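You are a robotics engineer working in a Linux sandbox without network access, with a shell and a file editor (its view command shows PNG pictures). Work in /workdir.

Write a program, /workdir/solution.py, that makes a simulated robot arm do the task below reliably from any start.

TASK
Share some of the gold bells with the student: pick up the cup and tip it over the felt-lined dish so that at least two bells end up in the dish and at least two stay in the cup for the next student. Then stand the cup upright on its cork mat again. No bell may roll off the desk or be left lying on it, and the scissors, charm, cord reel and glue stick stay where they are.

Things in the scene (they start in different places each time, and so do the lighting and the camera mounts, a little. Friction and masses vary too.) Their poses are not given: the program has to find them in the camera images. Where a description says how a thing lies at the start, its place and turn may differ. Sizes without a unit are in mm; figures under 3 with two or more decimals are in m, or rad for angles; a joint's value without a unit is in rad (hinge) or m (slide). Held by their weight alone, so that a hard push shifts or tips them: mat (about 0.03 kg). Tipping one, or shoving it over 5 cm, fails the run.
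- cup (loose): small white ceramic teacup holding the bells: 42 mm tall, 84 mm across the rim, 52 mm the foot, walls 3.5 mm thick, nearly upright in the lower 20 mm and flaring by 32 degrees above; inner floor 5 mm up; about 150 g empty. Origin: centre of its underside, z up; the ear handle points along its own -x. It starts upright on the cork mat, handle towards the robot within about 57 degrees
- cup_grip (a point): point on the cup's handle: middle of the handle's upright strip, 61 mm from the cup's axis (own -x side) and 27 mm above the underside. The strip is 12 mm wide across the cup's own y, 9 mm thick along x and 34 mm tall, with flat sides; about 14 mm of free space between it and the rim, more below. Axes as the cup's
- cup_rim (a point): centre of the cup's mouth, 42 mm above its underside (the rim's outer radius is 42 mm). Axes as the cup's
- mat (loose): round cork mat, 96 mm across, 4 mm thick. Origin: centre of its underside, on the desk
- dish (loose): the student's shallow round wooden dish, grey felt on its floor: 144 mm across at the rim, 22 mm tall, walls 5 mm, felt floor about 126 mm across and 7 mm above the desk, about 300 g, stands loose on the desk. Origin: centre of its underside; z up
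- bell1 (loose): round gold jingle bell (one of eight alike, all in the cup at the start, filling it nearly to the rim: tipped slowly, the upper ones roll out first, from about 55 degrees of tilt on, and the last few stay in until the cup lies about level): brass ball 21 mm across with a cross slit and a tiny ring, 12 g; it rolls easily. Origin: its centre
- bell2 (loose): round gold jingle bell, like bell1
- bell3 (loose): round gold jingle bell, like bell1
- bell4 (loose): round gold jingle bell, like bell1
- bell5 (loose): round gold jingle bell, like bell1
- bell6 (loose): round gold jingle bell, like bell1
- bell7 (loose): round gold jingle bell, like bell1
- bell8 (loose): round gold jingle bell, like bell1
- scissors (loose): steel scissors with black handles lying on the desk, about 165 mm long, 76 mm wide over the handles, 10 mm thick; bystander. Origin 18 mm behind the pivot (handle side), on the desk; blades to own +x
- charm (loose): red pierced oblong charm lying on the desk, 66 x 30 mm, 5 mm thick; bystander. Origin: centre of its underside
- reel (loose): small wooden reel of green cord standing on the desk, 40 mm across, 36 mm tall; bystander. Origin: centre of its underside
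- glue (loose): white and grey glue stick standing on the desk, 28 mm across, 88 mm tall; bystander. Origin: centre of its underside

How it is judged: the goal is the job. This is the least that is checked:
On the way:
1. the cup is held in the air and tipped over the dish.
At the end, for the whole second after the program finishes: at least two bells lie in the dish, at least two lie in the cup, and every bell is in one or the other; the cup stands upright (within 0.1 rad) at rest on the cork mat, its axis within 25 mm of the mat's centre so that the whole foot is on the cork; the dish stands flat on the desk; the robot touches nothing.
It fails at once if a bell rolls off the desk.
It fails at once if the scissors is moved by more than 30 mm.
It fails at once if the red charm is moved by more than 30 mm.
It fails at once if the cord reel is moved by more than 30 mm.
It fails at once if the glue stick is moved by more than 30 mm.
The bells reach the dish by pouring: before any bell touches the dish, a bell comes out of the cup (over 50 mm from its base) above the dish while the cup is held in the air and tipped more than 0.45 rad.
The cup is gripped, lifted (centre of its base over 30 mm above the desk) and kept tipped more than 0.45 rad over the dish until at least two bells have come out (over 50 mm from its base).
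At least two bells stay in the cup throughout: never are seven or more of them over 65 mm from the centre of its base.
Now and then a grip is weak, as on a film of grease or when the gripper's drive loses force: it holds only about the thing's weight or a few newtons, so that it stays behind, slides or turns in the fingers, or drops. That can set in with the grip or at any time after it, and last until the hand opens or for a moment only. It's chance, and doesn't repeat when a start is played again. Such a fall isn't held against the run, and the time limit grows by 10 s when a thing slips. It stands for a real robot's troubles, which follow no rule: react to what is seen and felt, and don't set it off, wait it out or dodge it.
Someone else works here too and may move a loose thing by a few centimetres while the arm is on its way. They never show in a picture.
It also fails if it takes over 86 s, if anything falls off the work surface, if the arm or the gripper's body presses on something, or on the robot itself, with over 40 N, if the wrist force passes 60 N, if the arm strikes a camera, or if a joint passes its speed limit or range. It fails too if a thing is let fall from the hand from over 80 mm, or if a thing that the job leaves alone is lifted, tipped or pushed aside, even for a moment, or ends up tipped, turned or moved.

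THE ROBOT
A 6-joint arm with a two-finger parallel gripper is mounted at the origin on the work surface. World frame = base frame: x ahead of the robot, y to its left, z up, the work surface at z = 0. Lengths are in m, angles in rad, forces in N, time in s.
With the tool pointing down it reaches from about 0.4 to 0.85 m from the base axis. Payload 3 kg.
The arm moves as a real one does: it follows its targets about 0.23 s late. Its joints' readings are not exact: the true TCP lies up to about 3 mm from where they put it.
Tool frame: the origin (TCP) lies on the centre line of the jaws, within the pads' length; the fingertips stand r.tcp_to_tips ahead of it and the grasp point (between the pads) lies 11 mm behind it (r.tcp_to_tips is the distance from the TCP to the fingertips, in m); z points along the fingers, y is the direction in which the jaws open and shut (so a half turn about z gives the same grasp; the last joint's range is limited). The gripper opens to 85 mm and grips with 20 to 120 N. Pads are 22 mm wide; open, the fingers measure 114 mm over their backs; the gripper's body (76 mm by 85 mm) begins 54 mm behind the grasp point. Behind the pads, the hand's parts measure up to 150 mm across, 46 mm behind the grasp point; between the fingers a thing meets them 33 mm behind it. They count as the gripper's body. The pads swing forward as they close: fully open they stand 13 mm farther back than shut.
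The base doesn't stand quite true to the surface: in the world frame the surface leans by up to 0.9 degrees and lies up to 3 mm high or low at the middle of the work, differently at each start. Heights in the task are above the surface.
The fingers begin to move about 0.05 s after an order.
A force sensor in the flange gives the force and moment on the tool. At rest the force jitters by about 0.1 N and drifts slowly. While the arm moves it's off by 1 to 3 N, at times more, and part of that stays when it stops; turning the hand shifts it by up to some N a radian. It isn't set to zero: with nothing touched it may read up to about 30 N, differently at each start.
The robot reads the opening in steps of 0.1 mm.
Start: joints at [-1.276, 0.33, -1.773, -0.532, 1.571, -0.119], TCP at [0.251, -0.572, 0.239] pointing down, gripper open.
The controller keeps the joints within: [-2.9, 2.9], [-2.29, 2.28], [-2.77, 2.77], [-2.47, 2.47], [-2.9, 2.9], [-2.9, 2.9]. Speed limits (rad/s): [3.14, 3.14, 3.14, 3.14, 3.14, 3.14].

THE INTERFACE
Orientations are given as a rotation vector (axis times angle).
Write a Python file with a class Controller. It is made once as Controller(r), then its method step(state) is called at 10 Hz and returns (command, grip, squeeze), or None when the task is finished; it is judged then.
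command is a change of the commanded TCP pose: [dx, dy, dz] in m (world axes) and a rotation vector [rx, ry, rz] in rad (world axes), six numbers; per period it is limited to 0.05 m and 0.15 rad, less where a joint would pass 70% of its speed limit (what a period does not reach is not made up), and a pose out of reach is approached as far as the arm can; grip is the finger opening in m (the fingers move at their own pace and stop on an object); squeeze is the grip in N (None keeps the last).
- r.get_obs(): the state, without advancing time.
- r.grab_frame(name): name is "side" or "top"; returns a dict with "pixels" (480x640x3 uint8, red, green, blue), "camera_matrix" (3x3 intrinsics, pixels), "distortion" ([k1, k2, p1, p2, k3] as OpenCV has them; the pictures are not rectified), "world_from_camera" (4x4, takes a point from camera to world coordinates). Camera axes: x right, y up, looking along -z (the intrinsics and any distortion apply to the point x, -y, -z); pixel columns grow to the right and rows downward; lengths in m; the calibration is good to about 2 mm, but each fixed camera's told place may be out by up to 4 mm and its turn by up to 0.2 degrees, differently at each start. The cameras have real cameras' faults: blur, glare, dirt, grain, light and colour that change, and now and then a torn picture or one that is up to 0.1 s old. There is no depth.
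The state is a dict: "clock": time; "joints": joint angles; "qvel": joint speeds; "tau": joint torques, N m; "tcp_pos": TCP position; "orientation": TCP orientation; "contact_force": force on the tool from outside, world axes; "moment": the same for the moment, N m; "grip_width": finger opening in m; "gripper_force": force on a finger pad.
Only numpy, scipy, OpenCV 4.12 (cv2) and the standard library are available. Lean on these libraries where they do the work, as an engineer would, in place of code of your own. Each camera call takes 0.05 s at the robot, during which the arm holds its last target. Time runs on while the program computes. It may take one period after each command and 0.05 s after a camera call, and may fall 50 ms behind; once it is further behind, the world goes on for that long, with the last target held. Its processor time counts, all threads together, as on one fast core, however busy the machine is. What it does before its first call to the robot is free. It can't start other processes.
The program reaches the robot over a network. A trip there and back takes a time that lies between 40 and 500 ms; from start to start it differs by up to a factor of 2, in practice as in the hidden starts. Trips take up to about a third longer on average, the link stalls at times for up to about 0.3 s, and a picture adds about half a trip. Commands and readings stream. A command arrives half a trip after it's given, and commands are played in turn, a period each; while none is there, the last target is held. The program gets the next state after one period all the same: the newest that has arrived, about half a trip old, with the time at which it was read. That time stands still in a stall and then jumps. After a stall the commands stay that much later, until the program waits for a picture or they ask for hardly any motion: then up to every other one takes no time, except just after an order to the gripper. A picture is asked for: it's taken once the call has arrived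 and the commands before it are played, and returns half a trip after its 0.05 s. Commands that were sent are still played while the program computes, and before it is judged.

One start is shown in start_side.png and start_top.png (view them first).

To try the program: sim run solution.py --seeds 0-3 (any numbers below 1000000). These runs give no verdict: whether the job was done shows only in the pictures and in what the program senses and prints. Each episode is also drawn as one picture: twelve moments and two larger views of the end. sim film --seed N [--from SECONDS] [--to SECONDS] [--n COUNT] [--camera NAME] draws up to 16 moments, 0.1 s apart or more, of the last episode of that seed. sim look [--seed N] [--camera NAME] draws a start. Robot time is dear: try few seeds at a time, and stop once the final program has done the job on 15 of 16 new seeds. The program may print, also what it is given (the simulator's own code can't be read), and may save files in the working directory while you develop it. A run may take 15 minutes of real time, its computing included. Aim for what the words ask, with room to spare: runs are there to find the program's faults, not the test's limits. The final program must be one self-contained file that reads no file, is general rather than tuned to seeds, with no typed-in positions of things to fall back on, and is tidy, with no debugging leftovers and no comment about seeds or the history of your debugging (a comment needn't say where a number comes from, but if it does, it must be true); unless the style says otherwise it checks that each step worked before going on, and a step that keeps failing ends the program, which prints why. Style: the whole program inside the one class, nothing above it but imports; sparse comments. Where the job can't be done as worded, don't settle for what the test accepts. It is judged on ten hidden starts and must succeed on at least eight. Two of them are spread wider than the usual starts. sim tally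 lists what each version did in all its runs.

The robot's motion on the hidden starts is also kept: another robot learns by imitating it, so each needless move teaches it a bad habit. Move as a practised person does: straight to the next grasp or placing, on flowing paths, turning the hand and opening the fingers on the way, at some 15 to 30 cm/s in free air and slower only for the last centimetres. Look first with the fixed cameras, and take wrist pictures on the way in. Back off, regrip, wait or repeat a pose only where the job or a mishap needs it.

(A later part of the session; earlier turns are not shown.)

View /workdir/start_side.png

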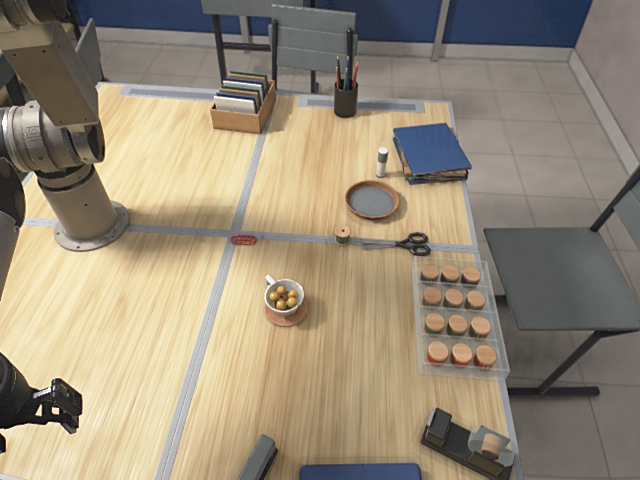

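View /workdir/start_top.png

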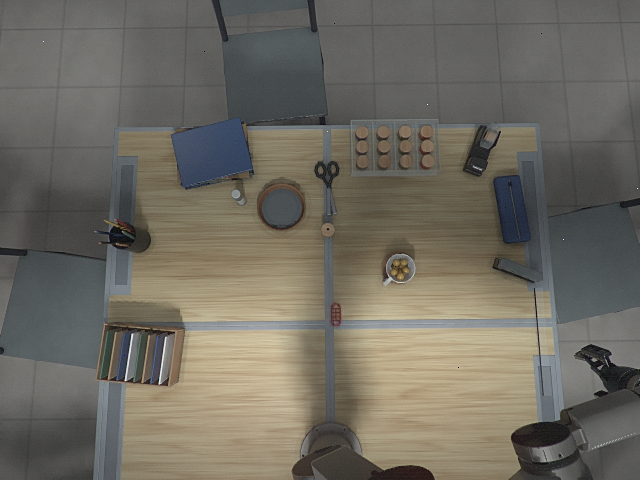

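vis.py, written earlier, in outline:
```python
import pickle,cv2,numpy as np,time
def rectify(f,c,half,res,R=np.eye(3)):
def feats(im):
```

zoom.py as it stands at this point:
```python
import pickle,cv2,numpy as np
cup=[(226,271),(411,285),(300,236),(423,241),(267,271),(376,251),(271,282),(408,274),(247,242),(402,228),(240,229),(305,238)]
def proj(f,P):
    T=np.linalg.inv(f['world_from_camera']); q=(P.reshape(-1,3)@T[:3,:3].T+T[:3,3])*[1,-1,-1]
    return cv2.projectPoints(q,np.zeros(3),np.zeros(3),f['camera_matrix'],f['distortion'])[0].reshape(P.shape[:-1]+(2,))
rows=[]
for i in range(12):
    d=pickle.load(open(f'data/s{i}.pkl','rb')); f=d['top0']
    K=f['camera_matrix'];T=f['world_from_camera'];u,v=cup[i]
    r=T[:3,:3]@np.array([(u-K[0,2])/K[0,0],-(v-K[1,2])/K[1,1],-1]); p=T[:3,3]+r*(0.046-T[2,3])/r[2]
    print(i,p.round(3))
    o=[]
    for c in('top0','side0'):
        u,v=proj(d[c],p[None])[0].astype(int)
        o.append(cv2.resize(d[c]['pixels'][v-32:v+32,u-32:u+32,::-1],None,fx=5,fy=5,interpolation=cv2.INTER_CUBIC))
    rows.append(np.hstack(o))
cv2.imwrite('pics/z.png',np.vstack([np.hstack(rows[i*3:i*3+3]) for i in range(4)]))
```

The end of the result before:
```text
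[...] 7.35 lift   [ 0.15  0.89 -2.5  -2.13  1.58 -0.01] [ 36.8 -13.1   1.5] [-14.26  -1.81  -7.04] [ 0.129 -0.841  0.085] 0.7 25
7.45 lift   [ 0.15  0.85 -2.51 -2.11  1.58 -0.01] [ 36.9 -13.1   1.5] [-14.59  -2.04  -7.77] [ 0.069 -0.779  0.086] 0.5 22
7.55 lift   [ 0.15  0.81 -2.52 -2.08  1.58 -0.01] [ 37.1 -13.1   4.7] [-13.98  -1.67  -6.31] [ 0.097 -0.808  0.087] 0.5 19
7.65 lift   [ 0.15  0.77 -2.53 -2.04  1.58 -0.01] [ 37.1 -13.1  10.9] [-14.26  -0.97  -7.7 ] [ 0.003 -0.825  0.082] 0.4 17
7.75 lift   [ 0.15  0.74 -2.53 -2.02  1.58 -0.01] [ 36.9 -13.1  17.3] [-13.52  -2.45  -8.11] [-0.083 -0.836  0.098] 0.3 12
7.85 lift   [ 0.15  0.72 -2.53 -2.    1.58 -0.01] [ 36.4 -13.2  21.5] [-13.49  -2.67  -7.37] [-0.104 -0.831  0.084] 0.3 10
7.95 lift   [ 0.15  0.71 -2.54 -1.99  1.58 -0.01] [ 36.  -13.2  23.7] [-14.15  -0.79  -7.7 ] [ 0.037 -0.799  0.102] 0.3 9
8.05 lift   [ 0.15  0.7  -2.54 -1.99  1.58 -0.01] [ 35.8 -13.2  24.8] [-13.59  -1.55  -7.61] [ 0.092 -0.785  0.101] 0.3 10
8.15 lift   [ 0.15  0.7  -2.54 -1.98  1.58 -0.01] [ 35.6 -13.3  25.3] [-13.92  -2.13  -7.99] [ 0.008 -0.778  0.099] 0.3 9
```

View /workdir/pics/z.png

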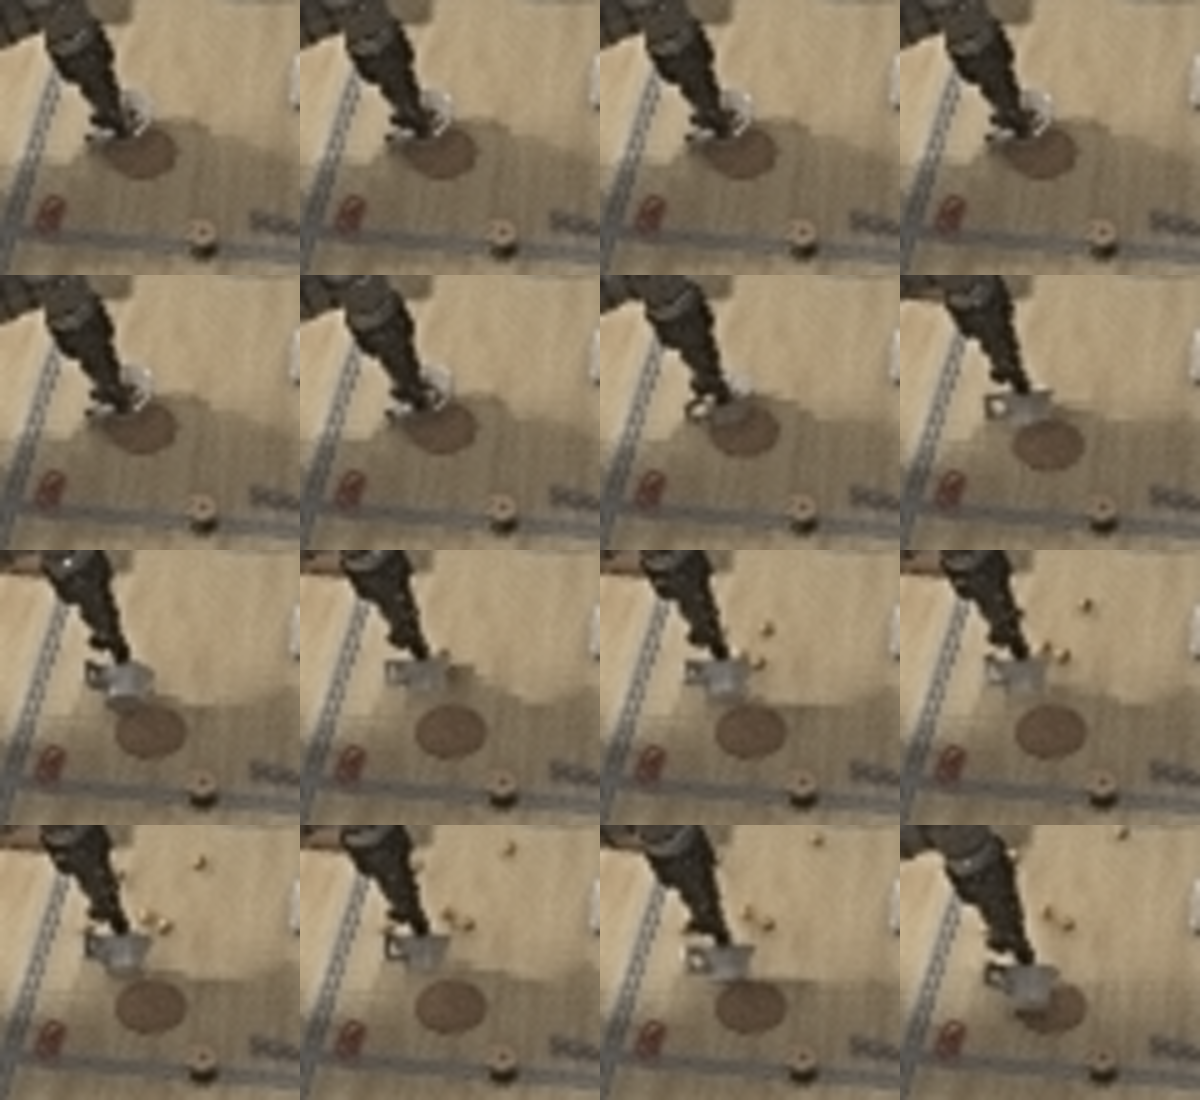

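```bash
cd /workdir; cat > solution.py <<'E'
import cv2
import numpy as np
from scipy.interpolate import BSpline
from scipy.spatial.transform import Rotation


class Controller:
    """Takes the cup by its handle, pours the upper bells into the dish and stands the cup back.

    Motion is planned in cup poses [x, y, z, heading, tilt]; the hand's pose follows from the hold.
    """

    class Failure(Exception):
        pass

    class Slip(Exception):
        pass

    UP = np.array([0, 0, 1.0, 0, 0])
    GRIP_POINT = np.array([-0.060, 0, 0.033])
    CUP_HEIGHT, CUP_RADIUS, FOOT_RADIUS = 0.042, 0.042, 0.026
    MAT_HEIGHT, DISH_HEIGHT, BELL_HEIGHT = 0.004, 0.022, 0.0175
    CARRY_HEIGHT, POUR_CLEARANCE = 0.050, 0.035
    OPEN, SQUEEZE = 0.042, 80.0
    WORK_CENTRE, WORK_HALF = np.array([0.58, 0, 0]), (0.28, 0.52)

    SHOULDER, SIDE_OFFSET, UPPER_ARM, FOREARM, WRIST, TOOL = 0.2755, 0.0742, 0.3619, 0.3148, 0.232, 0.2189
    JOINT_LOW = np.array([-2.9, -2.29, -2.77, -2.47, 0.35, -2.9])
    JOINT_HIGH = np.array([2.9, 2.28, -0.45, 2.47, 2.8, 2.9])
    HAND_MOMENT = 0.69

    # Round templates: (inner radius, outer radius, weights of brightness, yellowness and redness).
    RIM = ((0.034, 0.037, (-0.5, 0, 0)), (0.038, 0.042, (1, -1.5, 0)), (0.043, 0.047, (-0.5, 1.5, 0)))
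    DISH = ((0, 0.045, (0, -0.3, -0.5)), (0.066, 0.072, (0, 0.3, 2.5)), (0.075, 0.082, (0, 0, -2)))
    MAT = ((0.038, 0.047, (-0.3, 0, 3)), (0.049, 0.057, (0.3, 0, -3)))

    def __init__(self, r):
        cv2.setNumThreads(1)
        self.r = r
        self.job = self.run()
        self.state = None
        self.target = None
        self.grip, self.squeeze = self.OPEN, self.SQUEEZE
        self.pitch = 0.0
        self.poured = False
        self.loads = []

    def step(self, state):
        self.state = state
        if self.target is None:
            self.target = self.measured()
        try:
            return next(self.job, None)
        except self.Failure as why:
            print("Stopped:", why)
            return None

    # ---- the job

    def run(self):
        self.survey()
        for _ in range(4):
            try:
                yield from self.pick_up()
                if not self.poured:
                    yield from self.carry_to_dish()
                    yield from self.pour()
                yield from self.put_back()
                break
            except self.Slip as why:
                print("Taking a new grip:", why)
                yield from self.recover()
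        else:
            raise self.Failure("the cup keeps slipping")
        self.check_result()

    def pick_up(self):
        self.plan_hold()
        samples = self.timed(self.approach())
        near = np.linalg.norm(samples[:, :3] - self.cup[:3], axis=1) < 0.075
        yield from self.follow(samples[~near])
        if self.track_cup(self.look()):
            yield from self.pick_up()
            return
        yield from self.follow(samples[near], self.bumped)
        yield from self.settle(self.cup)
        self.tare = self.moment()
        self.grip, self.squeeze = 0.0, self.SQUEEZE
        yield from self.wait(lambda: self.state["gripper_force"] > 0.8 * self.SQUEEZE, 12)
        self.check_grip()

    def carry_to_dish(self):
        self.loads = []
        path = self.route(self.pose(), self.pouring(self.heading, [0.0])[0], lift=True)
        yield from self.follow(self.timed(path), self.check_hold)

    def pour(self):
        frames = self.look()
        self.dish = self.locate(frames, self.DISH, self.dish, self.DISH_HEIGHT, 0.07)[0]
        self.mat = self.locate(frames, self.MAT, self.mat, self.MAT_HEIGHT, 0.07)[0]
        yield from self.tip(np.radians(62))
        for more in range(4):
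            yield from self.wait(lambda: False, 2)
            count = self.count_bells(self.r.grab_frame("side"))
            if count >= 3 or more == 3:
                break
            yield from self.tip(self.pose()[4] + np.radians(4))
        self.poured = True
        yield from self.tip(0.0)

    def tip(self, tilt):
        start = self.pose()
        path = self.pouring(self.heading, np.linspace(start[4], tilt, 40))
        path += np.outer(np.clip(np.linspace(1, -1, 40), 0, 1), start - path[0])
        rate = np.interp(np.degrees(path[:, 4]), [35, 48], [0.8, 0.25]) if tilt > start[4] else 0.8
        yield from self.follow(self.timed(np.c_[path, np.full(40, 0.15)], rate), self.check_grip)

    def put_back(self):
        self.loads = []
        goal = np.r_[self.mat[:2], self.cup[2:]]
        yield from self.follow(self.timed(self.route(self.pose(), goal, land=True)))
        yield from self.settle()
        yield from self.let_go()

    def let_go(self):
        self.grip = self.OPEN
        yield from self.wait(lambda: self.state["grip_width"] > 0.022, 10)
        start = self.pose()
        yield from self.follow(self.timed(self.spline([start, start + 0.08 * self.backwards(start)], [0.12, 0.2])))

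    def recover(self):
        yield from self.let_go()
        raise self.Failure("slip")

    def check_result(self):
        frames = self.look()
        print(self.count_bells(frames[0]))

    # ---- touch

    def measured(self):
        return np.array(self.state["tcp_pos"]), Rotation.from_rotvec(self.state["orientation"])

    def moment(self):
        """Moment about the jaws' axis, less that of the hand's own weight."""
        axes = self.measured()[1].as_matrix()
        return -axes[:, 1] @ self.state["moment"] - self.HAND_MOMENT * axes[2, 0]

    def check_grip(self):
        if not 0.007 < self.state["grip_width"] < 0.014:
            raise self.Slip("the handle is not between the fingers")
        if self.state["gripper_force"] < 0.4 * self.squeeze:
            raise self.Slip("the grip is weak")

    def check_hold(self):
        self.check_grip()

    def bumped(self):
        return False

    # ---- motion

    def hand(self, poses):
        poses = np.asarray(poses)
        cup = Rotation.from_euler("ZY", poses[..., 3:5])
        hand = cup * Rotation.from_euler("YX", [-self.pitch, np.pi])
        return poses[..., :3] + cup.apply(self.GRIP_POINT) + hand.apply([0, 0, 0.011]), hand

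    def pose(self, hand=None):
        position, rotation = hand or self.target
        heading, lean, _ = rotation.as_euler("ZYX")
        pose = np.array([0, 0, 0, heading, lean + self.pitch])
        pose[:3] = position - self.hand(pose)[0]
        return pose

    def backwards(self, pose):
        return np.r_[self.hand(pose)[1].apply([0, 0, -1.0]), 0, 0]

    def joints(self, poses):
        position, rotation = self.hand(poses)
        x, y, z = (position - rotation.apply([0, 0, self.TOOL])).T
        out = np.sqrt(np.maximum(x * x + y * y - self.SIDE_OFFSET ** 2, 1e-9))
        q1 = np.arctan2(y, x) - np.arctan2(self.SIDE_OFFSET, out)
        local = Rotation.from_euler("Z", -q1[:, None]) * rotation * Rotation.from_euler("X", np.pi)
        dip, roll, spin = local.as_euler("YXZ").T
        u, w = out - self.WRIST * np.cos(dip), z + self.WRIST * np.sin(dip) - self.SHOULDER
        a, b = self.UPPER_ARM, self.FOREARM
        bend = np.arccos(np.clip((u * u + w * w - a * a - b * b) / (2 * a * b), -1, 1))
        q2 = np.arctan2(u, w) - np.arctan2(b * np.sin(bend), a + b * np.cos(bend))
        return np.c_[q1, q2, -bend, dip + np.pi / 2 - q2 - bend, roll + np.pi / 2, -spin]

    def strain(self, poses):
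        """Zero while every joint keeps well inside its range, 1 at a limit."""
        q = self.joints(poses)
        return max(0.0, 1 - min((q - self.JOINT_LOW).min(), (self.JOINT_HIGH - q).min()) / 0.15)

    @staticmethod
    def spline(poses, speeds):
        points = np.c_[np.array(poses), speeds]
        degree = min(2, len(points) - 1)
        knots = np.r_[[0] * degree, np.linspace(0, 1, len(points) - degree + 1), [1] * degree]
        return BSpline(knots, points, degree)(np.linspace(0, 1, 60))

    @staticmethod
    def bowed(start, goal, bow):
        middle = (start + goal) / 2
        across = np.array([start[1] - goal[1], goal[0] - start[0]])
        middle[:2] += bow * across / (np.linalg.norm(across) + 1e-6)
        return middle

    def best_bow(self, build):
        paths = {bow: build(bow) for bow in (0, 0.05, -0.05, 0.1, -0.1, 0.16, -0.16, 0.24, -0.24)}
        return paths[min(paths, key=lambda bow: abs(bow) + self.strain(paths[bow]))]

    def approach(self):
        start, back = self.pose(), self.backwards(self.cup)
        above = self.cup + np.clip(start[2] - self.cup[2], 0.07, 0.14) * back
        return self.best_bow(lambda bow: self.spline(
            [start, self.bowed(start, above, bow), above, self.cup + 0.04 * back, self.cup],
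            [0.3, 0.3, 0.22, 0.1, 0.05]))

    def route(self, start, goal, lift=False, land=False):
        first, last = start.copy(), goal.copy()
        first[2] = max(start[2], self.mat[2] + self.CARRY_HEIGHT)
        last[2] = max(goal[2], self.mat[2] + self.CARRY_HEIGHT)
        lead = (last - first) * min(0.3, 0.05 / (np.linalg.norm((last - first)[:2]) + 1e-6))
        head = [(start, 0.06), (first, 0.12), (first + lead, 0.2)] if lift else [(start, 0.25)]
        tail = [(last - lead, 0.2), (last, 0.1), (goal, 0.03)] if land else [(goal, 0.2)]
        return self.best_bow(lambda bow: self.spline(*zip(*head, (self.bowed(first, last, bow), 0.25), *tail)))

    def pouring(self, heading, tilts):
        """Cup poses that keep the lip low over the middle of the dish."""
        tilts = np.asarray(tilts)
        sin, cos = np.sin(tilts), np.cos(tilts)
        behind = 0.010 + self.CUP_RADIUS * cos + self.CUP_HEIGHT * sin
        lowest = np.maximum(self.FOOT_RADIUS * sin, self.CUP_RADIUS * sin - self.CUP_HEIGHT * cos)
        height = lowest + np.interp(tilts, [0, 0.6], [self.CARRY_HEIGHT, self.POUR_CLEARANCE])
        base = self.dish + np.c_[-behind * np.cos(heading), -behind * np.sin(heading), height]
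        return np.c_[base, np.full(len(tilts), heading), tilts]

    def plan_hold(self):
        """Picks the hand's lean and the pouring direction: in reach, little turning, open to the side camera."""
        options = []
        headings = np.radians(np.arange(-120, 91, 15))
        for self.pitch in np.radians([15, 8, 0, -8]):
            cost = 3 * self.strain(np.array([self.cup, self.cup + 0.08 * self.backwards(self.cup)])) - self.pitch
            for heading in headings:
                strain = self.strain(self.pouring(heading, np.radians([0, 25, 50, 74])))
                turn = 0.2 * abs(heading - self.cup[3]) + max(0, heading - 0.25)
                options.append((cost + 3 * strain + turn, self.pitch, heading))
        _, self.pitch, self.heading = min(options)

    def timed(self, path, turn_rate=0.9):
        """One pose per period along a path whose last column is its speed."""
        poses = path[:, :5]
        if self.strain(poses) >= 1:
            raise self.Failure("the way leads out of the arm's reach")
        position, rotation = self.hand(poses)
        moved = np.maximum(*(np.linalg.norm(np.diff(p, axis=0), axis=1) for p in (position, poses[:, :3])))
        turned = (rotation[1:] * rotation[:-1].inv()).magnitude() / np.broadcast_to(turn_rate, len(path))[1:]
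        swung = np.abs(np.diff(self.joints(poses), axis=0)).max(axis=1) / 1.7
        times = np.r_[0, np.cumsum(np.max([moved / path[1:, 5], turned, swung], axis=0) + 1e-9)]
        periods = int(np.ceil(times[-1] / 0.1))
        progress = np.cumsum(np.convolve(np.ones(periods), np.ones(4)))
        return np.column_stack([np.interp(progress / progress[-1] * times[-1], times, c) for c in poses.T])

    def command(self, pose=None):
        position, rotation = self.target if pose is None else self.hand(pose)
        change = np.r_[position - self.target[0], (rotation * self.target[1].inv()).as_rotvec()]
        self.target = position, rotation
        return change, self.grip, self.squeeze

    def follow(self, samples, stop=None):
        for pose in samples:
            yield self.command(pose)
            if stop and stop():
                return True
        return False

    def wait(self, done, periods):
        for _ in range(periods):
            if done():
                return True
            yield self.command()
        return done()

    def settle(self, goal=None):
        arrived = lambda: np.linalg.norm(self.measured()[0] - self.target[0]) < 0.0025
        yield from self.wait(arrived, 10)

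    # ---- sight

    def look(self):
        return [self.r.grab_frame("top"), self.r.grab_frame("side")]

    @staticmethod
    def view(frame, centre, half, res, axes=np.eye(3)):
        """Brightness, yellowness and redness of a plane through centre, as seen square on."""
        nx, ny = np.round(np.broadcast_to(half, 2) / res).astype(int)
        camera = np.linalg.inv(frame["world_from_camera"])[:3] * [[1], [-1], [-1]]
        corner = centre - res * (nx * axes[:, 0] + ny * axes[:, 1])
        plane = np.c_[camera[:, :3] @ axes[:, :2] * res, camera @ np.r_[corner, 1]]
        maps = cv2.initUndistortRectifyMap(frame["camera_matrix"], frame["distortion"], np.linalg.inv(plane),
                                           np.eye(3), (2 * nx + 1, 2 * ny + 1), cv2.CV_32FC1)
        pixels = cv2.remap(frame["pixels"], *maps, cv2.INTER_LINEAR, borderMode=cv2.BORDER_REPLICATE)
        mix = np.array([[1 / 3, 1 / 3, 1 / 3], [0.5, 0.5, -1], [1, -1, 0]])
        return cv2.transform(np.log(pixels.astype(np.float32) + 10), mix)

    @staticmethod
    def ring(inner, outer, res, size=None):
        n = round((size or outer + res) / res)
        radius = np.hypot(*np.mgrid[-n:n + 1, -n:n + 1])
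        cover = np.clip(outer / res - radius + 0.5, 0, 1) - (inner > 0) * np.clip(inner / res - radius + 0.5, 0, 1)
        return (cover / cover.sum()).astype(np.float32)

    def band(self, image, inner, outer, res):
        return cv2.filter2D(image, -1, self.ring(inner, outer, res))

    @staticmethod
    def peak(scores, centre, res):
        _, best, _, place = cv2.minMaxLoc(scores)
        return centre + np.r_[(np.array(place) - np.array(scores.shape[::-1]) // 2) * res, 0], best

    def match(self, frame, bands, centre, reach, res, axes=np.eye(3)):
        size = res * np.ceil(bands[-1][1] / res + 1)
        template = sum(self.ring(a, b, res, size)[..., None] * np.float32(weights) for a, b, weights in bands)
        image = self.view(frame, centre, size + reach, res, axes)
        image -= np.median(image[::4, ::4], axis=(0, 1))
        image = np.clip(image, np.float32([-0.7, -0.6, -0.3]), np.float32([0.7, 0.05, 0.3]))
        return cv2.matchTemplate(image, template, cv2.TM_CCORR)

    def locate(self, frames, bands, base, height, reach):
        centre = base + [0, 0, height]
        scores = sum(self.match(frame, bands, centre, reach, 0.002) for frame in frames)
        return self.peak(scores / len(frames), base, 0.002)

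    def triangulate(self, frames, bands, centre):
        """The centre of a round edge from both cameras, and where each one puts it at that height."""
        rows, values, rays = [[[0, 0, 0.7]]], [[0.7 * centre[2]]], []
        for frame in frames:
            seen = self.peak(self.match(frame, bands, centre, 0.02, 0.001), centre, 0.001)[0]
            ray = seen - frame["world_from_camera"][:3, 3]
            rows.append(np.eye(3) - np.outer(ray, ray) / (ray @ ray))
            values.append(rows[-1] @ seen)
            rays.append((seen, ray))
        point = np.linalg.lstsq(np.vstack(rows), np.concatenate(values), rcond=None)[0]
        return point, [seen + ray * (point[2] - seen[2]) / ray[2] - point for seen, ray in rays]

    def handle_scores(self, frame, rim):
        """How well a white bar fits outside the rim, for each whole degree of the cup's heading."""
        white = self.view(frame, rim, 0.07, 0.001) @ np.float32([0.5, -1, -1])
        polar = cv2.warpPolar(white, (70, 360), (70, 70), 70, cv2.INTER_LINEAR)
        degrees = np.arange(360)

        def strip(offsets):
            return np.mean([np.interp(degrees + 180 + np.degrees(np.arcsin(y / r)), degrees, polar[:, r], period=360)
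                            for r in range(47, 65, 3) for y in offsets], axis=0)

        return 2 * strip((-4.5, -1.5, 1.5, 4.5)) - strip((-11, -8.5)) - strip((8.5, 11))

    def cup_heading(self, frames, rim, around, span):
        scores = sum(weight * self.handle_scores(frame, rim + bias)
                     for frame, bias, weight in zip(frames, self.bias, (1, 0.5)))
        degrees = np.arange(-span, span + 1) + round(np.degrees(around))
        return np.radians(degrees[scores[degrees % 360].argmax()])

    def survey(self):
        res = 0.004
        for _ in range(3):
            frames = self.look()
            cups, dishes = 0, 0
            rim = self.WORK_CENTRE + [0, 0, self.MAT_HEIGHT + self.CUP_HEIGHT]
            edge = self.WORK_CENTRE + [0, 0, self.DISH_HEIGHT]
            for frame, weight in zip(frames, (1, 0.5)):
                yellow = self.view(frame, rim, self.WORK_HALF, res)[..., 1]
                china = self.band(yellow, 0.034, 0.041, res)
                cups += weight * np.minimum(self.band(yellow, 0.008, 0.027, res) - china,
                                            2 * (self.band(yellow, 0.046, 0.056, res) - china))
                _, yellow, red = cv2.split(self.view(frame, edge, self.WORK_HALF, res))
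                warm = yellow + 2 * red
                dishes += weight * np.minimum(
                    self.band(warm, 0.063, 0.072, res) - self.band(warm, 0, 0.055, res),
                    4 * (self.band(red, 0.063, 0.072, res) - self.band(red, 0.078, 0.088, res)))
            (rim, cup_score), (edge, dish_score) = self.peak(cups, rim, res), self.peak(dishes, edge, res)
            if cup_score > 0.2 and dish_score > 0.25:
                break
        else:
            raise self.Failure("the cup and the dish can't both be seen")
        rim, self.bias = self.triangulate(frames, self.RIM, rim)
        heading = self.cup_heading(frames, rim, np.arctan2(rim[1], rim[0]), 100)
        self.cup = np.r_[rim - [0, 0, self.CUP_HEIGHT], heading, 0]
        self.mat = self.cup[:3] - [0, 0, self.MAT_HEIGHT]
        self.dish = self.triangulate(frames, self.DISH, edge)[0] - [0, 0, self.DISH_HEIGHT]

    def track_cup(self, frames):
        """Looks for the standing cup near its last place; True if it has moved."""
        rim = self.cup[:3] + [0, 0, self.CUP_HEIGHT]
        scores = sum(np.maximum(self.match(frame, self.RIM, rim + bias, 0.075, 0.0015), 0) ** 2
                     for frame, bias in zip(frames, self.bias))
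        found, score = self.peak(np.sqrt(scores), rim, 0.0015)
        if np.linalg.norm(found - rim) < 0.004:
            return False
        self.cup = np.r_[found - [0, 0, self.CUP_HEIGHT], self.cup_heading(frames, found, self.cup[3], 35), 0]
        return True

    def count_bells(self, frame):
        return 3
E
cat > devtail.py <<'E'

import pickle as _pk, os as _os, time as _tm
_Base = Controller
class _R:
    def __init__(s, r, o): s.r=r; s.o=o
    def __getattr__(s, k): return getattr(s.r, k)
    def grab_frame(s, n):
        f=s.r.grab_frame(n); s.o.put(('frame', s.o.where(), n, f, s.r.get_obs(), s.o.info())); return f
class Controller(_Base):
    def __init__(s, r):
        super().__init__(_R(r, s)); s.fn='data/r%d_%d.pkl'%(_os.getpid(),_tm.time()%1e5); s.f=open(s.fn,'wb'); print(s.fn); s.tag='start'
    def where(s): return s.tag
    def info(s): return {k:np.copy(getattr(s,k)) for k in('cup','dish','mat','pitch','heading','tare','bias') if hasattr(s,k)}
    def put(s, x): _pk.dump(x, s.f); s.f.flush()
    def step(s, st):
        t=_tm.process_time(); c=super().step(st); t=_tm.process_time()-t
        g=s.job; n=[]
        while g is not None and getattr(g,'gi_frame',None): n.append(g.gi_code.co_name); g=g.gi_yieldfrom
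        s.tag='/'.join(n[1:])
        s.put(('state', s.tag, st, s.target[0], s.pose(), s.moment()-getattr(s,'tare',0), t, s.info()))
        if c is None: print({k:np.round(v,3).tolist() for k,v in s.info().items() if k!='bias'})
        return s.inject(c, st)
    def inject(s, c, st): return c
E
cat > go.sh <<'E'
#!/bin/bash
cat solution.py devtail.py $2 > dev.py
sim run dev.py --seeds $1 > log.txt; grep -v 'drawn, picture' log.txt
awk '/^seed/{s=$2;sub(":","",s)} /data\/r/{print "mv",$1,"data/run" s "'$3'.pkl"}' log.txt | sh
E
chmod +x go.sh
cat > ld.py <<'E'
import pickle,sys,numpy as np
np.set_printoptions(precision=3,suppress=True,linewidth=220)
def load(s):
    f=open(f'data/run{s}.pkl','rb');o=[]
    try:
        while 1:o.append(pickle.load(f))
    except EOFError:return o
if __name__=='__main__':
    a,b=(float(x) for x in (sys.argv[2:4] or (0,99)));t=0
    for e in load(sys.argv[1]):
        if e[0]=='frame':
            if a<=t<=b:print('   frame',e[2])
            continue
        _,tag,st,tp,v,m,cpu,info=e;t=st['clock']
        if a<=t<=b:print(f"{t:5.2f} {tag[:30]:30}",(v[:3]*1e3).round().astype(int),np.degrees(v[3:]).round().astype(int),f"lag{np.linalg.norm(st['tcp_pos']-tp)*1e3:3.0f} m{m:6.3f} fz{st['contact_force'][2]:5.1f} w{st['grip_width']*1e3:4.1f} g{st['gripper_force']:3.0f}",f'cpu{cpu:.2f}' if cpu>.04 else '')
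E
./go.sh 4-7
```

```text
seed 4: ran (19.5 s, 0.07 s of it while the program computed)
  peaks (forces smoothed over 0.04 s; joint_speed as a share of its limit): {'wrist_N': 3.47, 'joint_speed': 0.36}
  printed:
    data/r10838_23732.pkl
    3
    {'cup': [0.495, 0.168, 0.005, 0.175, 0.0], 'dish': [0.652, -0.262, -0.002], 'mat': [0.497, 0.156, 0.001], 'pitch': 0.14, 'heading': -1.571, 'tare': 0.407}
seed 5: ran (17.91 s, 0.07 s of it while the program computed)
  peaks (forces smoothed over 0.04 s; joint_speed as a share of its limit): {'wrist_N': 3.38, 'joint_speed': 0.37}
  printed:
    data/r10840_23732.pkl
    3
    {'cup': [0.543, -0.16, 0.003, -0.157, 0.0], 'dish': [0.648, 0.146, -0.001], 'mat': [0.531, -0.166, -0.001], 'pitch': 0.262, 'heading': -0.785, 'tare': -0.267}
seed 6: ran (18.18 s, 0.07 s of it while the program computed)
  peaks (forces smoothed over 0.04 s; joint_speed as a share of its limit): {'wrist_N': 4.49, 'joint_speed': 0.28}
  printed:
    data/r10837_23732.pkl
    3
    {'cup': [0.47, 0.132, 0.006, -0.559, 0.0], 'dish': [0.688, -0.129, -0.002], 'mat': [0.474, 0.146, 0.002], 'pitch': 0.14, 'heading': -1.571, 'tare': 0.629}
seed 7: ran (19.05 s, 0.07 s of it while the program computed)
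  peaks (forces smoothed over 0.04 s; joint_speed as a share of its limit): {'wrist_N': 3.07, 'joint_speed': 0.45}
  printed:
    data/r10839_23732.pkl
    3
    {'cup': [0.491, -0.23, 0.005, -0.297, 0.0], 'dish': [0.484, 0.273, -0.0], 'mat': [0.493, -0.226, 0.001], 'pitch': 0.14, 'heading': -0.262, 'tare': -0.146}
4 run
```

```bash
cd /workdir; python3 ld.py 4; cat > fr.py <<'E'
from ld import *
import cv2
from vis import rectify
rows=[]
for s in sys.argv[1:]:
    E=[e for e in load(s) if e[0]=='frame'];row=[]
    for _,tag,n,f,st,info in E[2:]:
        keys=['cup'] if 'pick' in tag else ['dish','mat'] if ('carry' in tag or 'let_go' in tag) else ['mat'] if 'put' in tag else ['dish']
        for k in keys:
            c=info[k][:3]+[0,0,{'cup':.042,'dish':.02,'mat':.004}[k]]
            im=rectify(f,c,.1,.00125)[::-1,:,::-1].copy(); cv2.putText(im,f'{s} {n[0]} {k} {st["clock"]:.1f}',(2,12),0,.42,(0,0,255)); row.append(im)
    rows.append(row)
n=min(12,max(map(len,rows)));out=[]
for r in rows:
    for i in range(0,len(r),n): out.append(np.hstack(r[i:i+n]+[r[0]*0]*(n-len(r[i:i+n]))))
cv2.imwrite('pics/z.png',np.vstack(out))
E
python3 fr.py 4 5 6 7; ls -t pics | head -5
```

View /workdir/pics/z.png

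```text
   frame top
   frame side
 0.00 pick_up/follow                 [ 277 -616  208] [-66   8] lag  7 m 0.121 fz -5.2 w85.4 g  0 cpu0.09
 0.39 pick_up/follow                 [ 284 -603  207] [-64   8] lag 21 m 0.116 fz -5.3 w85.4 g  0 
 0.49 pick_up/follow                 [ 294 -583  205] [-62   8] lag 42 m 0.085 fz -5.7 w73.2 g  0 
 0.59 pick_up/follow                 [ 308 -556  203] [-60   7] lag 66 m 0.097 fz -5.5 w59.1 g  0 
 0.69 pick_up/follow                 [ 321 -530  201] [-57   7] lag 83 m 0.113 fz -4.7 w44.0 g  0 
 0.79 pick_up/follow                 [ 334 -503  198] [-54   7] lag 95 m 0.121 fz -4.1 w42.1 g  0 
 0.89 pick_up/follow                 [ 347 -476  196] [-51   6] lag101 m 0.138 fz -5.0 w42.1 g  0 
 0.99 pick_up/follow                 [ 359 -450  194] [-49   6] lag103 m 0.174 fz -6.4 w42.1 g  0 
 1.09 pick_up/follow                 [ 371 -423  191] [-46   6] lag104 m 0.190 fz -2.5 w42.1 g  0 
 1.19 pick_up/follow                 [ 383 -396  189] [-43   6] lag105 m 0.200 fz -6.1 w42.1 g  0 
 1.29 pick_up/follow                 [ 394 -369  187] [-40   5] lag104 m 0.221 fz -5.8 w42.1 g  0 
 1.39 pick_up/follow                 [ 404 -342  184] [-38   5] lag104 m 0.258 fz -7.6 w42.1 g  0 
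 1.49 pick_up/follow                 [ 415 -315  182] [-35   5] lag103 m 0.261 fz -8.7 w42.1 g  0 
 1.59 pick_up/follow                 [ 424 -288  180] [-32   4] lag103 m 0.293 fz -5.2 w42.1 g  0 
 1.69 pick_up/follow                 [ 433 -261  177] [-30   4] lag102 m 0.294 fz -5.0 w42.1 g  0 
 1.79 pick_up/follow                 [ 441 -233  175] [-27   4] lag101 m 0.309 fz -5.9 w42.1 g  0 
 1.89 pick_up/follow                 [ 449 -206  173] [-24   4] lag100 m 0.318 fz -5.2 w42.1 g  0 
 1.99 pick_up/follow                 [ 455 -179  171] [-22   3] lag 99 m 0.313 fz -3.7 w42.1 g  0 
 2.09 pick_up/follow                 [ 461 -153  168] [-19   3] lag 98 m 0.350 fz -4.0 w42.1 g  0 
 2.19 pick_up/follow                 [ 466 -126  166] [-17   3] lag 97 m 0.364 fz -4.5 w42.1 g  0 
 2.29 pick_up/follow                 [470 -99 164] [-14   3] lag 96 m 0.382 fz -5.1 w42.1 g  0 
 2.39 pick_up/follow                 [472 -73 162] [-12   2] lag 95 m 0.364 fz -6.2 w42.1 g  0 
 2.49 pick_up/follow                 [473 -47 160] [-9  2] lag 94 m 0.384 fz -4.9 w42.1 g  0 
 2.59 pick_up/follow                 [474 -22 158] [-7  2] lag 92 m 0.400 fz -5.1 w42.1 g  0 
 2.69 pick_up/follow                 [474   3 155] [-5  2] lag 91 m 0.404 fz -4.6 w42.1 g  0 
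 2.79 pick_up/follow                 [474  27 152] [-3  1] lag 90 m 0.372 fz -5.1 w42.1 g  0 
 2.89 pick_up/follow                 [475  51 149] [0 1] lag 88 m 0.422 fz -3.7 w42.1 g  0 
 2.99 pick_up/follow                 [475  73 145] [2 1] lag 85 m 0.400 fz -5.7 w42.1 g  0 
 3.09 pick_up/follow                 [476  95 140] [4 1] lag 83 m 0.430 fz -6.6 w42.1 g  0 
 3.19 pick_up/follow                 [477 116 134] [5 0] lag 80 m 0.407 fz -4.7 w42.1 g  0 
 3.29 pick_up/follow                 [478 135 127] [7 0] lag 78 m 0.433 fz -4.2 w42.1 g  0 
 3.39 pick_up/follow                 [479 152 117] [9 0] lag 75 m 0.396 fz -4.4 w42.1 g  0 
 3.49 pick_up/follow                 [481 163 104] [10  0] lag 70 m 0.422 fz -5.2 w42.1 g  0 
 3.59 pick_up/follow                 [483 166  89] [10  0] lag 63 m 0.413 fz -4.5 w42.1 g  0 
   frame top
   frame side
 3.69 pick_up/follow                 [485 167  75] [10  0] lag 58 m 0.444 fz -4.6 w42.1 g  0 
 3.97 pick_up/follow                 [487 167  62] [10  0] lag 36 m 0.408 fz -5.9 w42.1 g  0 
 3.97 pick_up/follow                 [488 167  51] [10  0] lag 48 m 0.408 fz -5.9 w42.1 g  0 
 4.24 pick_up/follow                 [489 167  42] [10  0] lag 43 m 0.409 fz -5.9 w42.1 g  0 
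 4.34 pick_up/follow                 [491 168  33] [10  0] lag 46 m 0.407 fz -5.4 w42.1 g  0 
 4.44 pick_up/follow                 [492 168  25] [10  0] lag 46 m 0.409 fz -5.0 w42.1 g  0 
 4.54 pick_up/follow                 [493 168  19] [10  0] lag 44 m 0.406 fz -5.9 w42.1 g  0 
 4.64 pick_up/follow                 [494 168  13] [10  0] lag 40 m 0.424 fz -5.3 w42.1 g  0 
 4.74 pick_up/follow                 [494 168   9] [10  0] lag 35 m 0.407 fz -4.0 w42.1 g  0 
 4.84 pick_up/follow                 [494 168   6] [10  0] lag 29 m 0.422 fz -3.6 w42.1 g  0 
 4.94 pick_up/follow                 [495 168   5] [10  0] lag 23 m 0.444 fz -5.1 w42.1 g  0 
 5.04 pick_up/settle/wait            [495 168   5] [10  0] lag 16 m 0.433 fz -5.2 w42.1 g  0 
 5.14 pick_up/settle/wait            [495 168   5] [10  0] lag 10 m 0.421 fz -5.4 w42.1 g  0 
 5.24 pick_up/settle/wait            [495 168   5] [10  0] lag  6 m 0.424 fz -5.6 w42.1 g  0 
 5.34 pick_up/settle/wait            [495 168   5] [10  0] lag  3 m 0.423 fz -5.1 w42.1 g  0 
 5.44 pick_up/wait                   [495 168   5] [10  0] lag  2 m 0.000 fz -4.8 w42.1 g  0 
 5.54 pick_up/wait                   [495 168   5] [10  0] lag  1 m 0.005 fz -5.0 w42.1 g  0 
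 5.64 pick_up/wait                   [495 168   5] [10  0] lag  1 m 0.001 fz -4.9 w31.2 g  0 
 5.74 pick_up/wait                   [495 168   5] [10  0] lag  1 m 0.006 fz -4.7 w16.2 g  0 
 5.84 carry_to_dish/follow           [495 168   6] [10  0] lag  1 m-0.135 fz -3.3 w10.6 g 78 
 5.94 carry_to_dish/follow           [495 168  10] [10  0] lag  4 m-0.131 fz -3.1 w10.6 g 78 
 6.04 carry_to_dish/follow           [495 168  15] [10  0] lag 10 m-0.161 fz -3.3 w10.6 g 78 
 6.14 carry_to_dish/follow           [495 167  23] [10  0] lag 18 m-0.162 fz -3.7 w10.6 g 78 
 6.24 carry_to_dish/follow           [496 165  33] [9 0] lag 25 m 0.272 fz -7.8 w10.6 g 78 
 6.34 carry_to_dish/follow           [498 160  43] [8 0] lag 31 m 0.088 fz -8.2 w10.6 g 78 
 6.44 carry_to_dish/follow           [502 150  50] [5 0] lag 35 m 0.270 fz -9.3 w10.6 g 78 
 6.54 carry_to_dish/follow           [508 135  51] [1 0] lag 36 m 0.255 fz -8.5 w10.6 g 78 
 6.64 carry_to_dish/follow           [515 118  51] [-3  0] lag 43 m 0.271 fz -8.2 w10.6 g 78 
 6.74 carry_to_dish/follow           [523 100  51] [-8  0] lag 52 m 0.219 fz -7.7 w10.6 g 78 
 6.84 carry_to_dish/follow           [531  81  51] [-13   0] lag 59 m 0.217 fz -8.0 w10.6 g 78 
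 6.94 carry_to_dish/follow           [539  62  51] [-18   0] lag 66 m 0.283 fz -6.7 w10.6 g 78 
 7.04 carry_to_dish/follow           [547  43  51] [-23   0] lag 70 m 0.279 fz -7.5 w10.6 g 78 
 7.14 carry_to_dish/follow           [555  23  51] [-28   0] lag 73 m 0.245 fz -8.6 w10.6 g 78 
 7.24 carry_to_dish/follow           [563   4  51] [-33   0] lag 75 m 0.255 fz -7.9 w10.6 g 78 
 7.34 carry_to_dish/follow           [571 -15  51] [-39   0] lag 77 m 0.249 fz -7.5 w10.6 g 78 
 7.44 carry_to_dish/follow           [579 -35  50] [-44   0] lag 79 m 0.236 fz -8.6 w10.6 g 78 
 7.54 carry_to_dish/follow           [587 -54  50] [-49   0] lag 81 m 0.208 fz -7.4 w10.6 g 78 
 7.64 carry_to_dish/follow           [595 -73  50] [-54   0] lag 82 m 0.219 fz -6.7 w10.6 g 78 
 7.74 carry_to_dish/follow           [603 -93  50] [-59   0] lag 83 m 0.102 fz -6.3 w10.6 g 78 
 7.84 carry_to_dish/follow           [ 611 -112   50] [-64   0] lag 85 m 0.139 fz -8.0 w10.6 g 78 
 7.94 carry_to_dish/follow           [ 619 -131   49] [-69   0] lag 87 m 0.102 fz -8.5 w10.6 g 78 
 8.04 carry_to_dish/follow           [ 627 -150   49] [-74   0] lag 88 m 0.077 fz -7.7 w10.6 g 78 
 8.14 carry_to_dish/follow           [ 635 -168   49] [-79   0] lag 88 m 0.027 fz -7.0 w10.6 g 78 
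 8.24 carry_to_dish/follow           [ 642 -185   49] [-83   0] lag 88 m 0.001 fz -7.3 w10.6 g 78 
 8.34 carry_to_dish/follow           [ 647 -198   49] [-87   0] lag 82 m-0.051 fz -7.7 w10.6 g 78 
 8.44 carry_to_dish/follow           [ 650 -206   49] [-89   0] lag 71 m-0.074 fz -8.4 w10.6 g 78 
 8.54 carry_to_dish/follow           [ 652 -210   48] [-90   0] lag 56 m-0.137 fz -8.4 w10.6 g 78 
   frame top
   frame side
 8.64 pour/tip/follow                [ 652 -209   49] [-90   1] lag 38 m-0.196 fz -8.9 w10.6 g 78 
 9.01 pour/tip/follow                [ 652 -208   49] [-90   3] lag  4 m-0.209 fz -8.2 w10.6 g 78 
 9.11 pour/tip/follow                [ 652 -206   49] [-90   7] lag  5 m-0.184 fz -7.0 w10.6 g 78 
 9.21 pour/tip/follow                [ 652 -203   49] [-90  11] lag 11 m-0.219 fz -6.2 w10.6 g 78 
 9.31 pour/tip/follow                [ 652 -200   49] [-90  16] lag 17 m-0.220 fz -8.1 w10.6 g 78 
 9.41 pour/tip/follow                [ 652 -198   49] [-90  20] lag 19 m-0.268 fz -7.7 w10.6 g 78 
 9.51 pour/tip/follow                [ 652 -196   49] [-90  25] lag 20 m-0.323 fz -7.9 w10.6 g 78 
 9.61 pour/tip/follow                [ 652 -195   48] [-90  29] lag 20 m-0.385 fz -8.6 w10.6 g 78 
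 9.71 pour/tip/follow                [ 652 -194   48] [-90  34] lag 20 m-0.447 fz -6.9 w10.6 g 78 
 9.81 pour/tip/follow                [ 652 -193   49] [-90  38] lag 21 m-0.510 fz -7.9 w10.6 g 78 
 9.91 pour/tip/follow                [ 652 -193   51] [-90  41] lag 21 m-0.545 fz -8.1 w10.6 g 78 
10.01 pour/tip/follow                [ 652 -193   51] [-90  44] lag 20 m-0.616 fz -8.2 w10.6 g 78 
10.11 pour/tip/follow                [ 652 -193   52] [-90  46] lag 16 m-0.706 fz -9.8 w10.6 g 78 
10.21 pour/tip/follow                [ 652 -193   53] [-90  47] lag 11 m-0.704 fz -7.7 w10.6 g 78 
10.31 pour/tip/follow                [ 652 -193   53] [-90  49] lag  9 m-0.755 fz -9.1 w10.6 g 78 
10.41 pour/tip/follow                [ 652 -193   53] [-90  50] lag  7 m-0.778 fz -9.4 w10.6 g 78 
10.51 pour/tip/follow                [ 652 -193   54] [-90  51] lag  6 m-0.802 fz -9.9 w10.6 g 78 
10.61 pour/tip/follow                [ 652 -193   54] [-90  53] lag  6 m-0.825 fz -8.9 w10.6 g 78 
10.71 pour/tip/follow                [ 652 -194   55] [-90  54] lag  6 m-0.850 fz -9.3 w10.6 g 78 
10.81 pour/tip/follow                [ 652 -194   55] [-90  56] lag  6 m-0.835 fz -9.0 w10.6 g 78 
10.91 pour/tip/follow                [ 652 -194   55] [-90  57] lag  6 m-0.844 fz -8.5 w10.6 g 78 
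11.01 pour/tip/follow                [ 652 -194   56] [-90  58] lag  6 m-0.864 fz -8.5 w10.6 g 78 
11.11 pour/tip/follow                [ 652 -195   56] [-90  60] lag  6 m-0.887 fz -9.0 w10.6 g 78 
11.21 pour/tip/follow                [ 652 -195   56] [-90  61] lag  6 m-0.865 fz -8.4 w10.6 g 78 
11.31 pour/tip/follow                [ 652 -195   56] [-90  62] lag  5 m-0.872 fz -8.8 w10.6 g 78 
11.41 pour/tip/follow                [ 652 -195   56] [-90  62] lag  4 m-0.896 fz -9.3 w10.6 g 78 
11.51 pour/wait                      [ 652 -195   56] [-90  62] lag  2 m-0.902 fz -9.0 w10.6 g 78 
11.61 pour/wait                      [ 652 -195   56] [-90  62] lag  1 m-0.905 fz -8.6 w10.6 g 78 
   frame side
11.71 pour/tip/follow                [ 652 -195   56] [-90  61] lag  2 m-0.908 fz -8.7 w10.6 g 78 
11.93 pour/tip/follow                [ 652 -194   56] [-90  59] lag  5 m-0.901 fz -8.1 w10.6 g 78 
12.03 pour/tip/follow                [ 652 -194   55] [-90  55] lag 10 m-0.895 fz -8.4 w10.6 g 78 
12.13 pour/tip/follow                [ 652 -193   54] [-90  51] lag 15 m-0.881 fz -8.5 w10.6 g 78 
12.23 pour/tip/follow                [ 652 -193   52] [-90  46] lag 21 m-0.922 fz -8.9 w10.6 g 78 
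12.33 pour/tip/follow                [ 652 -193   51] [-90  42] lag 23 m-0.865 fz -6.9 w10.6 g 78 
12.43 pour/tip/follow                [ 652 -193   49] [-90  38] lag 23 m-0.865 fz -8.3 w10.6 g 78 
12.53 pour/tip/follow                [ 652 -194   48] [-90  33] lag 22 m-0.821 fz -8.3 w10.6 g 78 
12.63 pour/tip/follow                [ 652 -195   48] [-90  29] lag 20 m-0.763 fz -7.2 w10.6 g 78 
12.73 pour/tip/follow                [ 652 -197   49] [-90  24] lag 18 m-0.745 fz -8.3 w10.6 g 78 
12.83 pour/tip/follow                [ 652 -198   49] [-90  20] lag 16 m-0.699 fz -8.5 w10.6 g 78 
12.93 pour/tip/follow                [ 652 -200   49] [-90  16] lag 14 m-0.633 fz -6.8 w10.6 g 78 
13.03 pour/tip/follow                [ 652 -203   49] [-90  11] lag 13 m-0.599 fz -6.9 w10.6 g 78 
13.13 pour/tip/follow                [ 652 -206   49] [-90   7] lag 13 m-0.537 fz -8.4 w10.6 g 78 
13.23 pour/tip/follow                [ 652 -208   49] [-90   3] lag 15 m-0.481 fz -7.9 w10.6 g 78 
13.33 pour/tip/follow                [ 652 -209   49] [-90   1] lag 15 m-0.441 fz -6.3 w10.6 g 78 
13.43 pour/tip/follow                [ 652 -210   48] [-90   0] lag 12 m-0.383 fz -7.4 w10.6 g 78 
13.53 put_back/follow                [ 650 -206   49] [-89   0] lag 13 m-0.348 fz -7.6 w10.6 g 78 
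13.63 put_back/follow                [ 646 -196   49] [-86   0] lag 22 m-0.274 fz -7.3 w10.6 g 78 
13.73 put_back/follow                [ 640 -182   49] [-82   0] lag 37 m-0.335 fz -7.0 w10.6 g 78 
13.83 put_back/follow                [ 632 -164   49] [-77   0] lag 54 m-0.305 fz -6.3 w10.6 g 78 
13.93 put_back/follow                [ 625 -145   49] [-72   0] lag 66 m-0.266 fz -8.4 w10.6 g 78 
14.03 put_back/follow                [ 617 -127   50] [-67   0] lag 73 m-0.284 fz -7.3 w10.6 g 78 
14.13 put_back/follow                [ 609 -108   50] [-62   0] lag 77 m-0.218 fz -6.8 w10.6 g 78 
14.23 put_back/follow                [601 -89  50] [-57   0] lag 78 m-0.177 fz -6.5 w10.6 g 78 
14.33 put_back/follow                [593 -71  50] [-52   0] lag 78 m-0.153 fz -8.7 w10.6 g 78 
14.43 put_back/follow                [585 -52  50] [-47   0] lag 77 m-0.095 fz -6.2 w10.6 g 78 
14.53 put_back/follow                [577 -34  50] [-42   0] lag 75 m-0.057 fz -5.4 w10.6 g 78 
14.63 put_back/follow                [569 -15  51] [-37   0] lag 74 m-0.035 fz -6.5 w10.6 g 78 
14.73 put_back/follow                [561   3  51] [-32   0] lag 72 m 0.014 fz -8.2 w10.6 g 78 
14.83 put_back/follow                [554  22  51] [-27   0] lag 70 m 0.048 fz -7.1 w10.6 g 78 
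14.93 put_back/follow                [546  41  51] [-22   0] lag 69 m 0.064 fz -8.2 w10.6 g 78 
15.03 put_back/follow                [538  59  51] [-17   0] lag 67 m 0.090 fz -8.0 w10.6 g 78 
15.13 put_back/follow                [530  78  51] [-11   0] lag 66 m 0.119 fz -8.9 w10.6 g 78 
15.23 put_back/follow                [522  96  51] [-6  0] lag 64 m 0.129 fz -7.4 w10.6 g 78 
15.33 put_back/follow                [515 113  51] [-2  0] lag 62 m 0.148 fz -8.7 w10.6 g 78 
15.43 put_back/follow                [509 128  51] [2 0] lag 58 m 0.160 fz -7.1 w10.6 g 78 
15.53 put_back/follow                [503 141  49] [6 0] lag 53 m 0.158 fz -7.9 w10.6 g 78 
15.63 put_back/follow                [500 149  42] [8 0] lag 45 m 0.194 fz -7.0 w10.6 g 78 
15.73 put_back/follow                [498 152  35] [9 0] lag 37 m 0.210 fz -8.1 w10.6 g 78 
15.83 put_back/follow                [497 154  28] [9 0] lag 33 m 0.207 fz -6.9 w10.6 g 78 
15.93 put_back/follow                [497 155  22] [10  0] lag 29 m 0.202 fz -7.4 w10.6 g 78 
16.03 put_back/follow                [497 156  17] [10  0] lag 26 m 0.193 fz -7.2 w10.6 g 78 
16.13 put_back/follow                [497 156  13] [10  0] lag 22 m 0.214 fz -7.5 w10.6 g 78 
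16.23 put_back/follow                [497 156   9] [10  0] lag 19 m 0.205 fz -6.9 w10.6 g 78 
16.33 put_back/follow                [497 156   7] [10  0] lag 15 m 0.201 fz -7.4 w10.6 g 78 
16.43 put_back/follow                [497 156   6] [10  0] lag 11 m 0.208 fz -6.6 w10.6 g 78 
16.53 put_back/follow                [497 156   5] [10  0] lag  8 m 0.171 fz -7.5 w10.6 g 78 
16.63 put_back/settle/wait           [497 156   5] [10  0] lag  5 m 0.193 fz -7.2 w10.6 g 78 
16.73 put_back/settle/wait           [497 156   5] [10  0] lag  3 m 0.185 fz -7.2 w10.6 g 78 
16.83 put_back/let_go/wait           [497 156   5] [10  0] lag  2 m 0.207 fz -6.8 w10.6 g 78 
16.93 put_back/let_go/wait           [497 156   5] [10  0] lag  1 m 0.187 fz -5.6 w10.6 g 78 
17.03 put_back/let_go/follow         [496 156   7] [10  0] lag  2 m 0.024 fz -4.5 w24.0 g  0 
17.13 put_back/let_go/follow         [496 156  13] [10  0] lag  7 m 0.040 fz -4.5 w38.9 g  0 
17.23 put_back/let_go/follow         [494 156  21] [10  0] lag 16 m 0.038 fz -4.6 w42.1 g  0 
17.33 put_back/let_go/follow         [493 156  33] [10  0] lag 27 m 0.023 fz -5.4 w42.1 g  0 
17.43 put_back/let_go/follow         [491 155  46] [10  0] lag 36 m-0.013 fz -5.8 w42.1 g  0 
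17.53 put_back/let_go/follow         [489 155  60] [10  0] lag 43 m 0.024 fz -5.1 w42.1 g  0 
17.63 put_back/let_go/follow         [487 155  72] [10  0] lag 45 m 0.015 fz -5.7 w42.1 g  0 
17.73 put_back/let_go/follow         [486 154  80] [10  0] lag 42 m 0.011 fz -5.1 w42.1 g  0 
17.83 put_back/let_go/follow         [486 154  84] [10  0] lag 34 m 0.018 fz -4.4 w42.1 g  0 
   frame top
   frame side
17.93                                [486 154  84] [10  0] lag 22 m-0.013 fz -4.9 w42.1 g  0 
z.png
film_19_7.png
film_19_6.png
film_19_5.png
film_19_4.png
```

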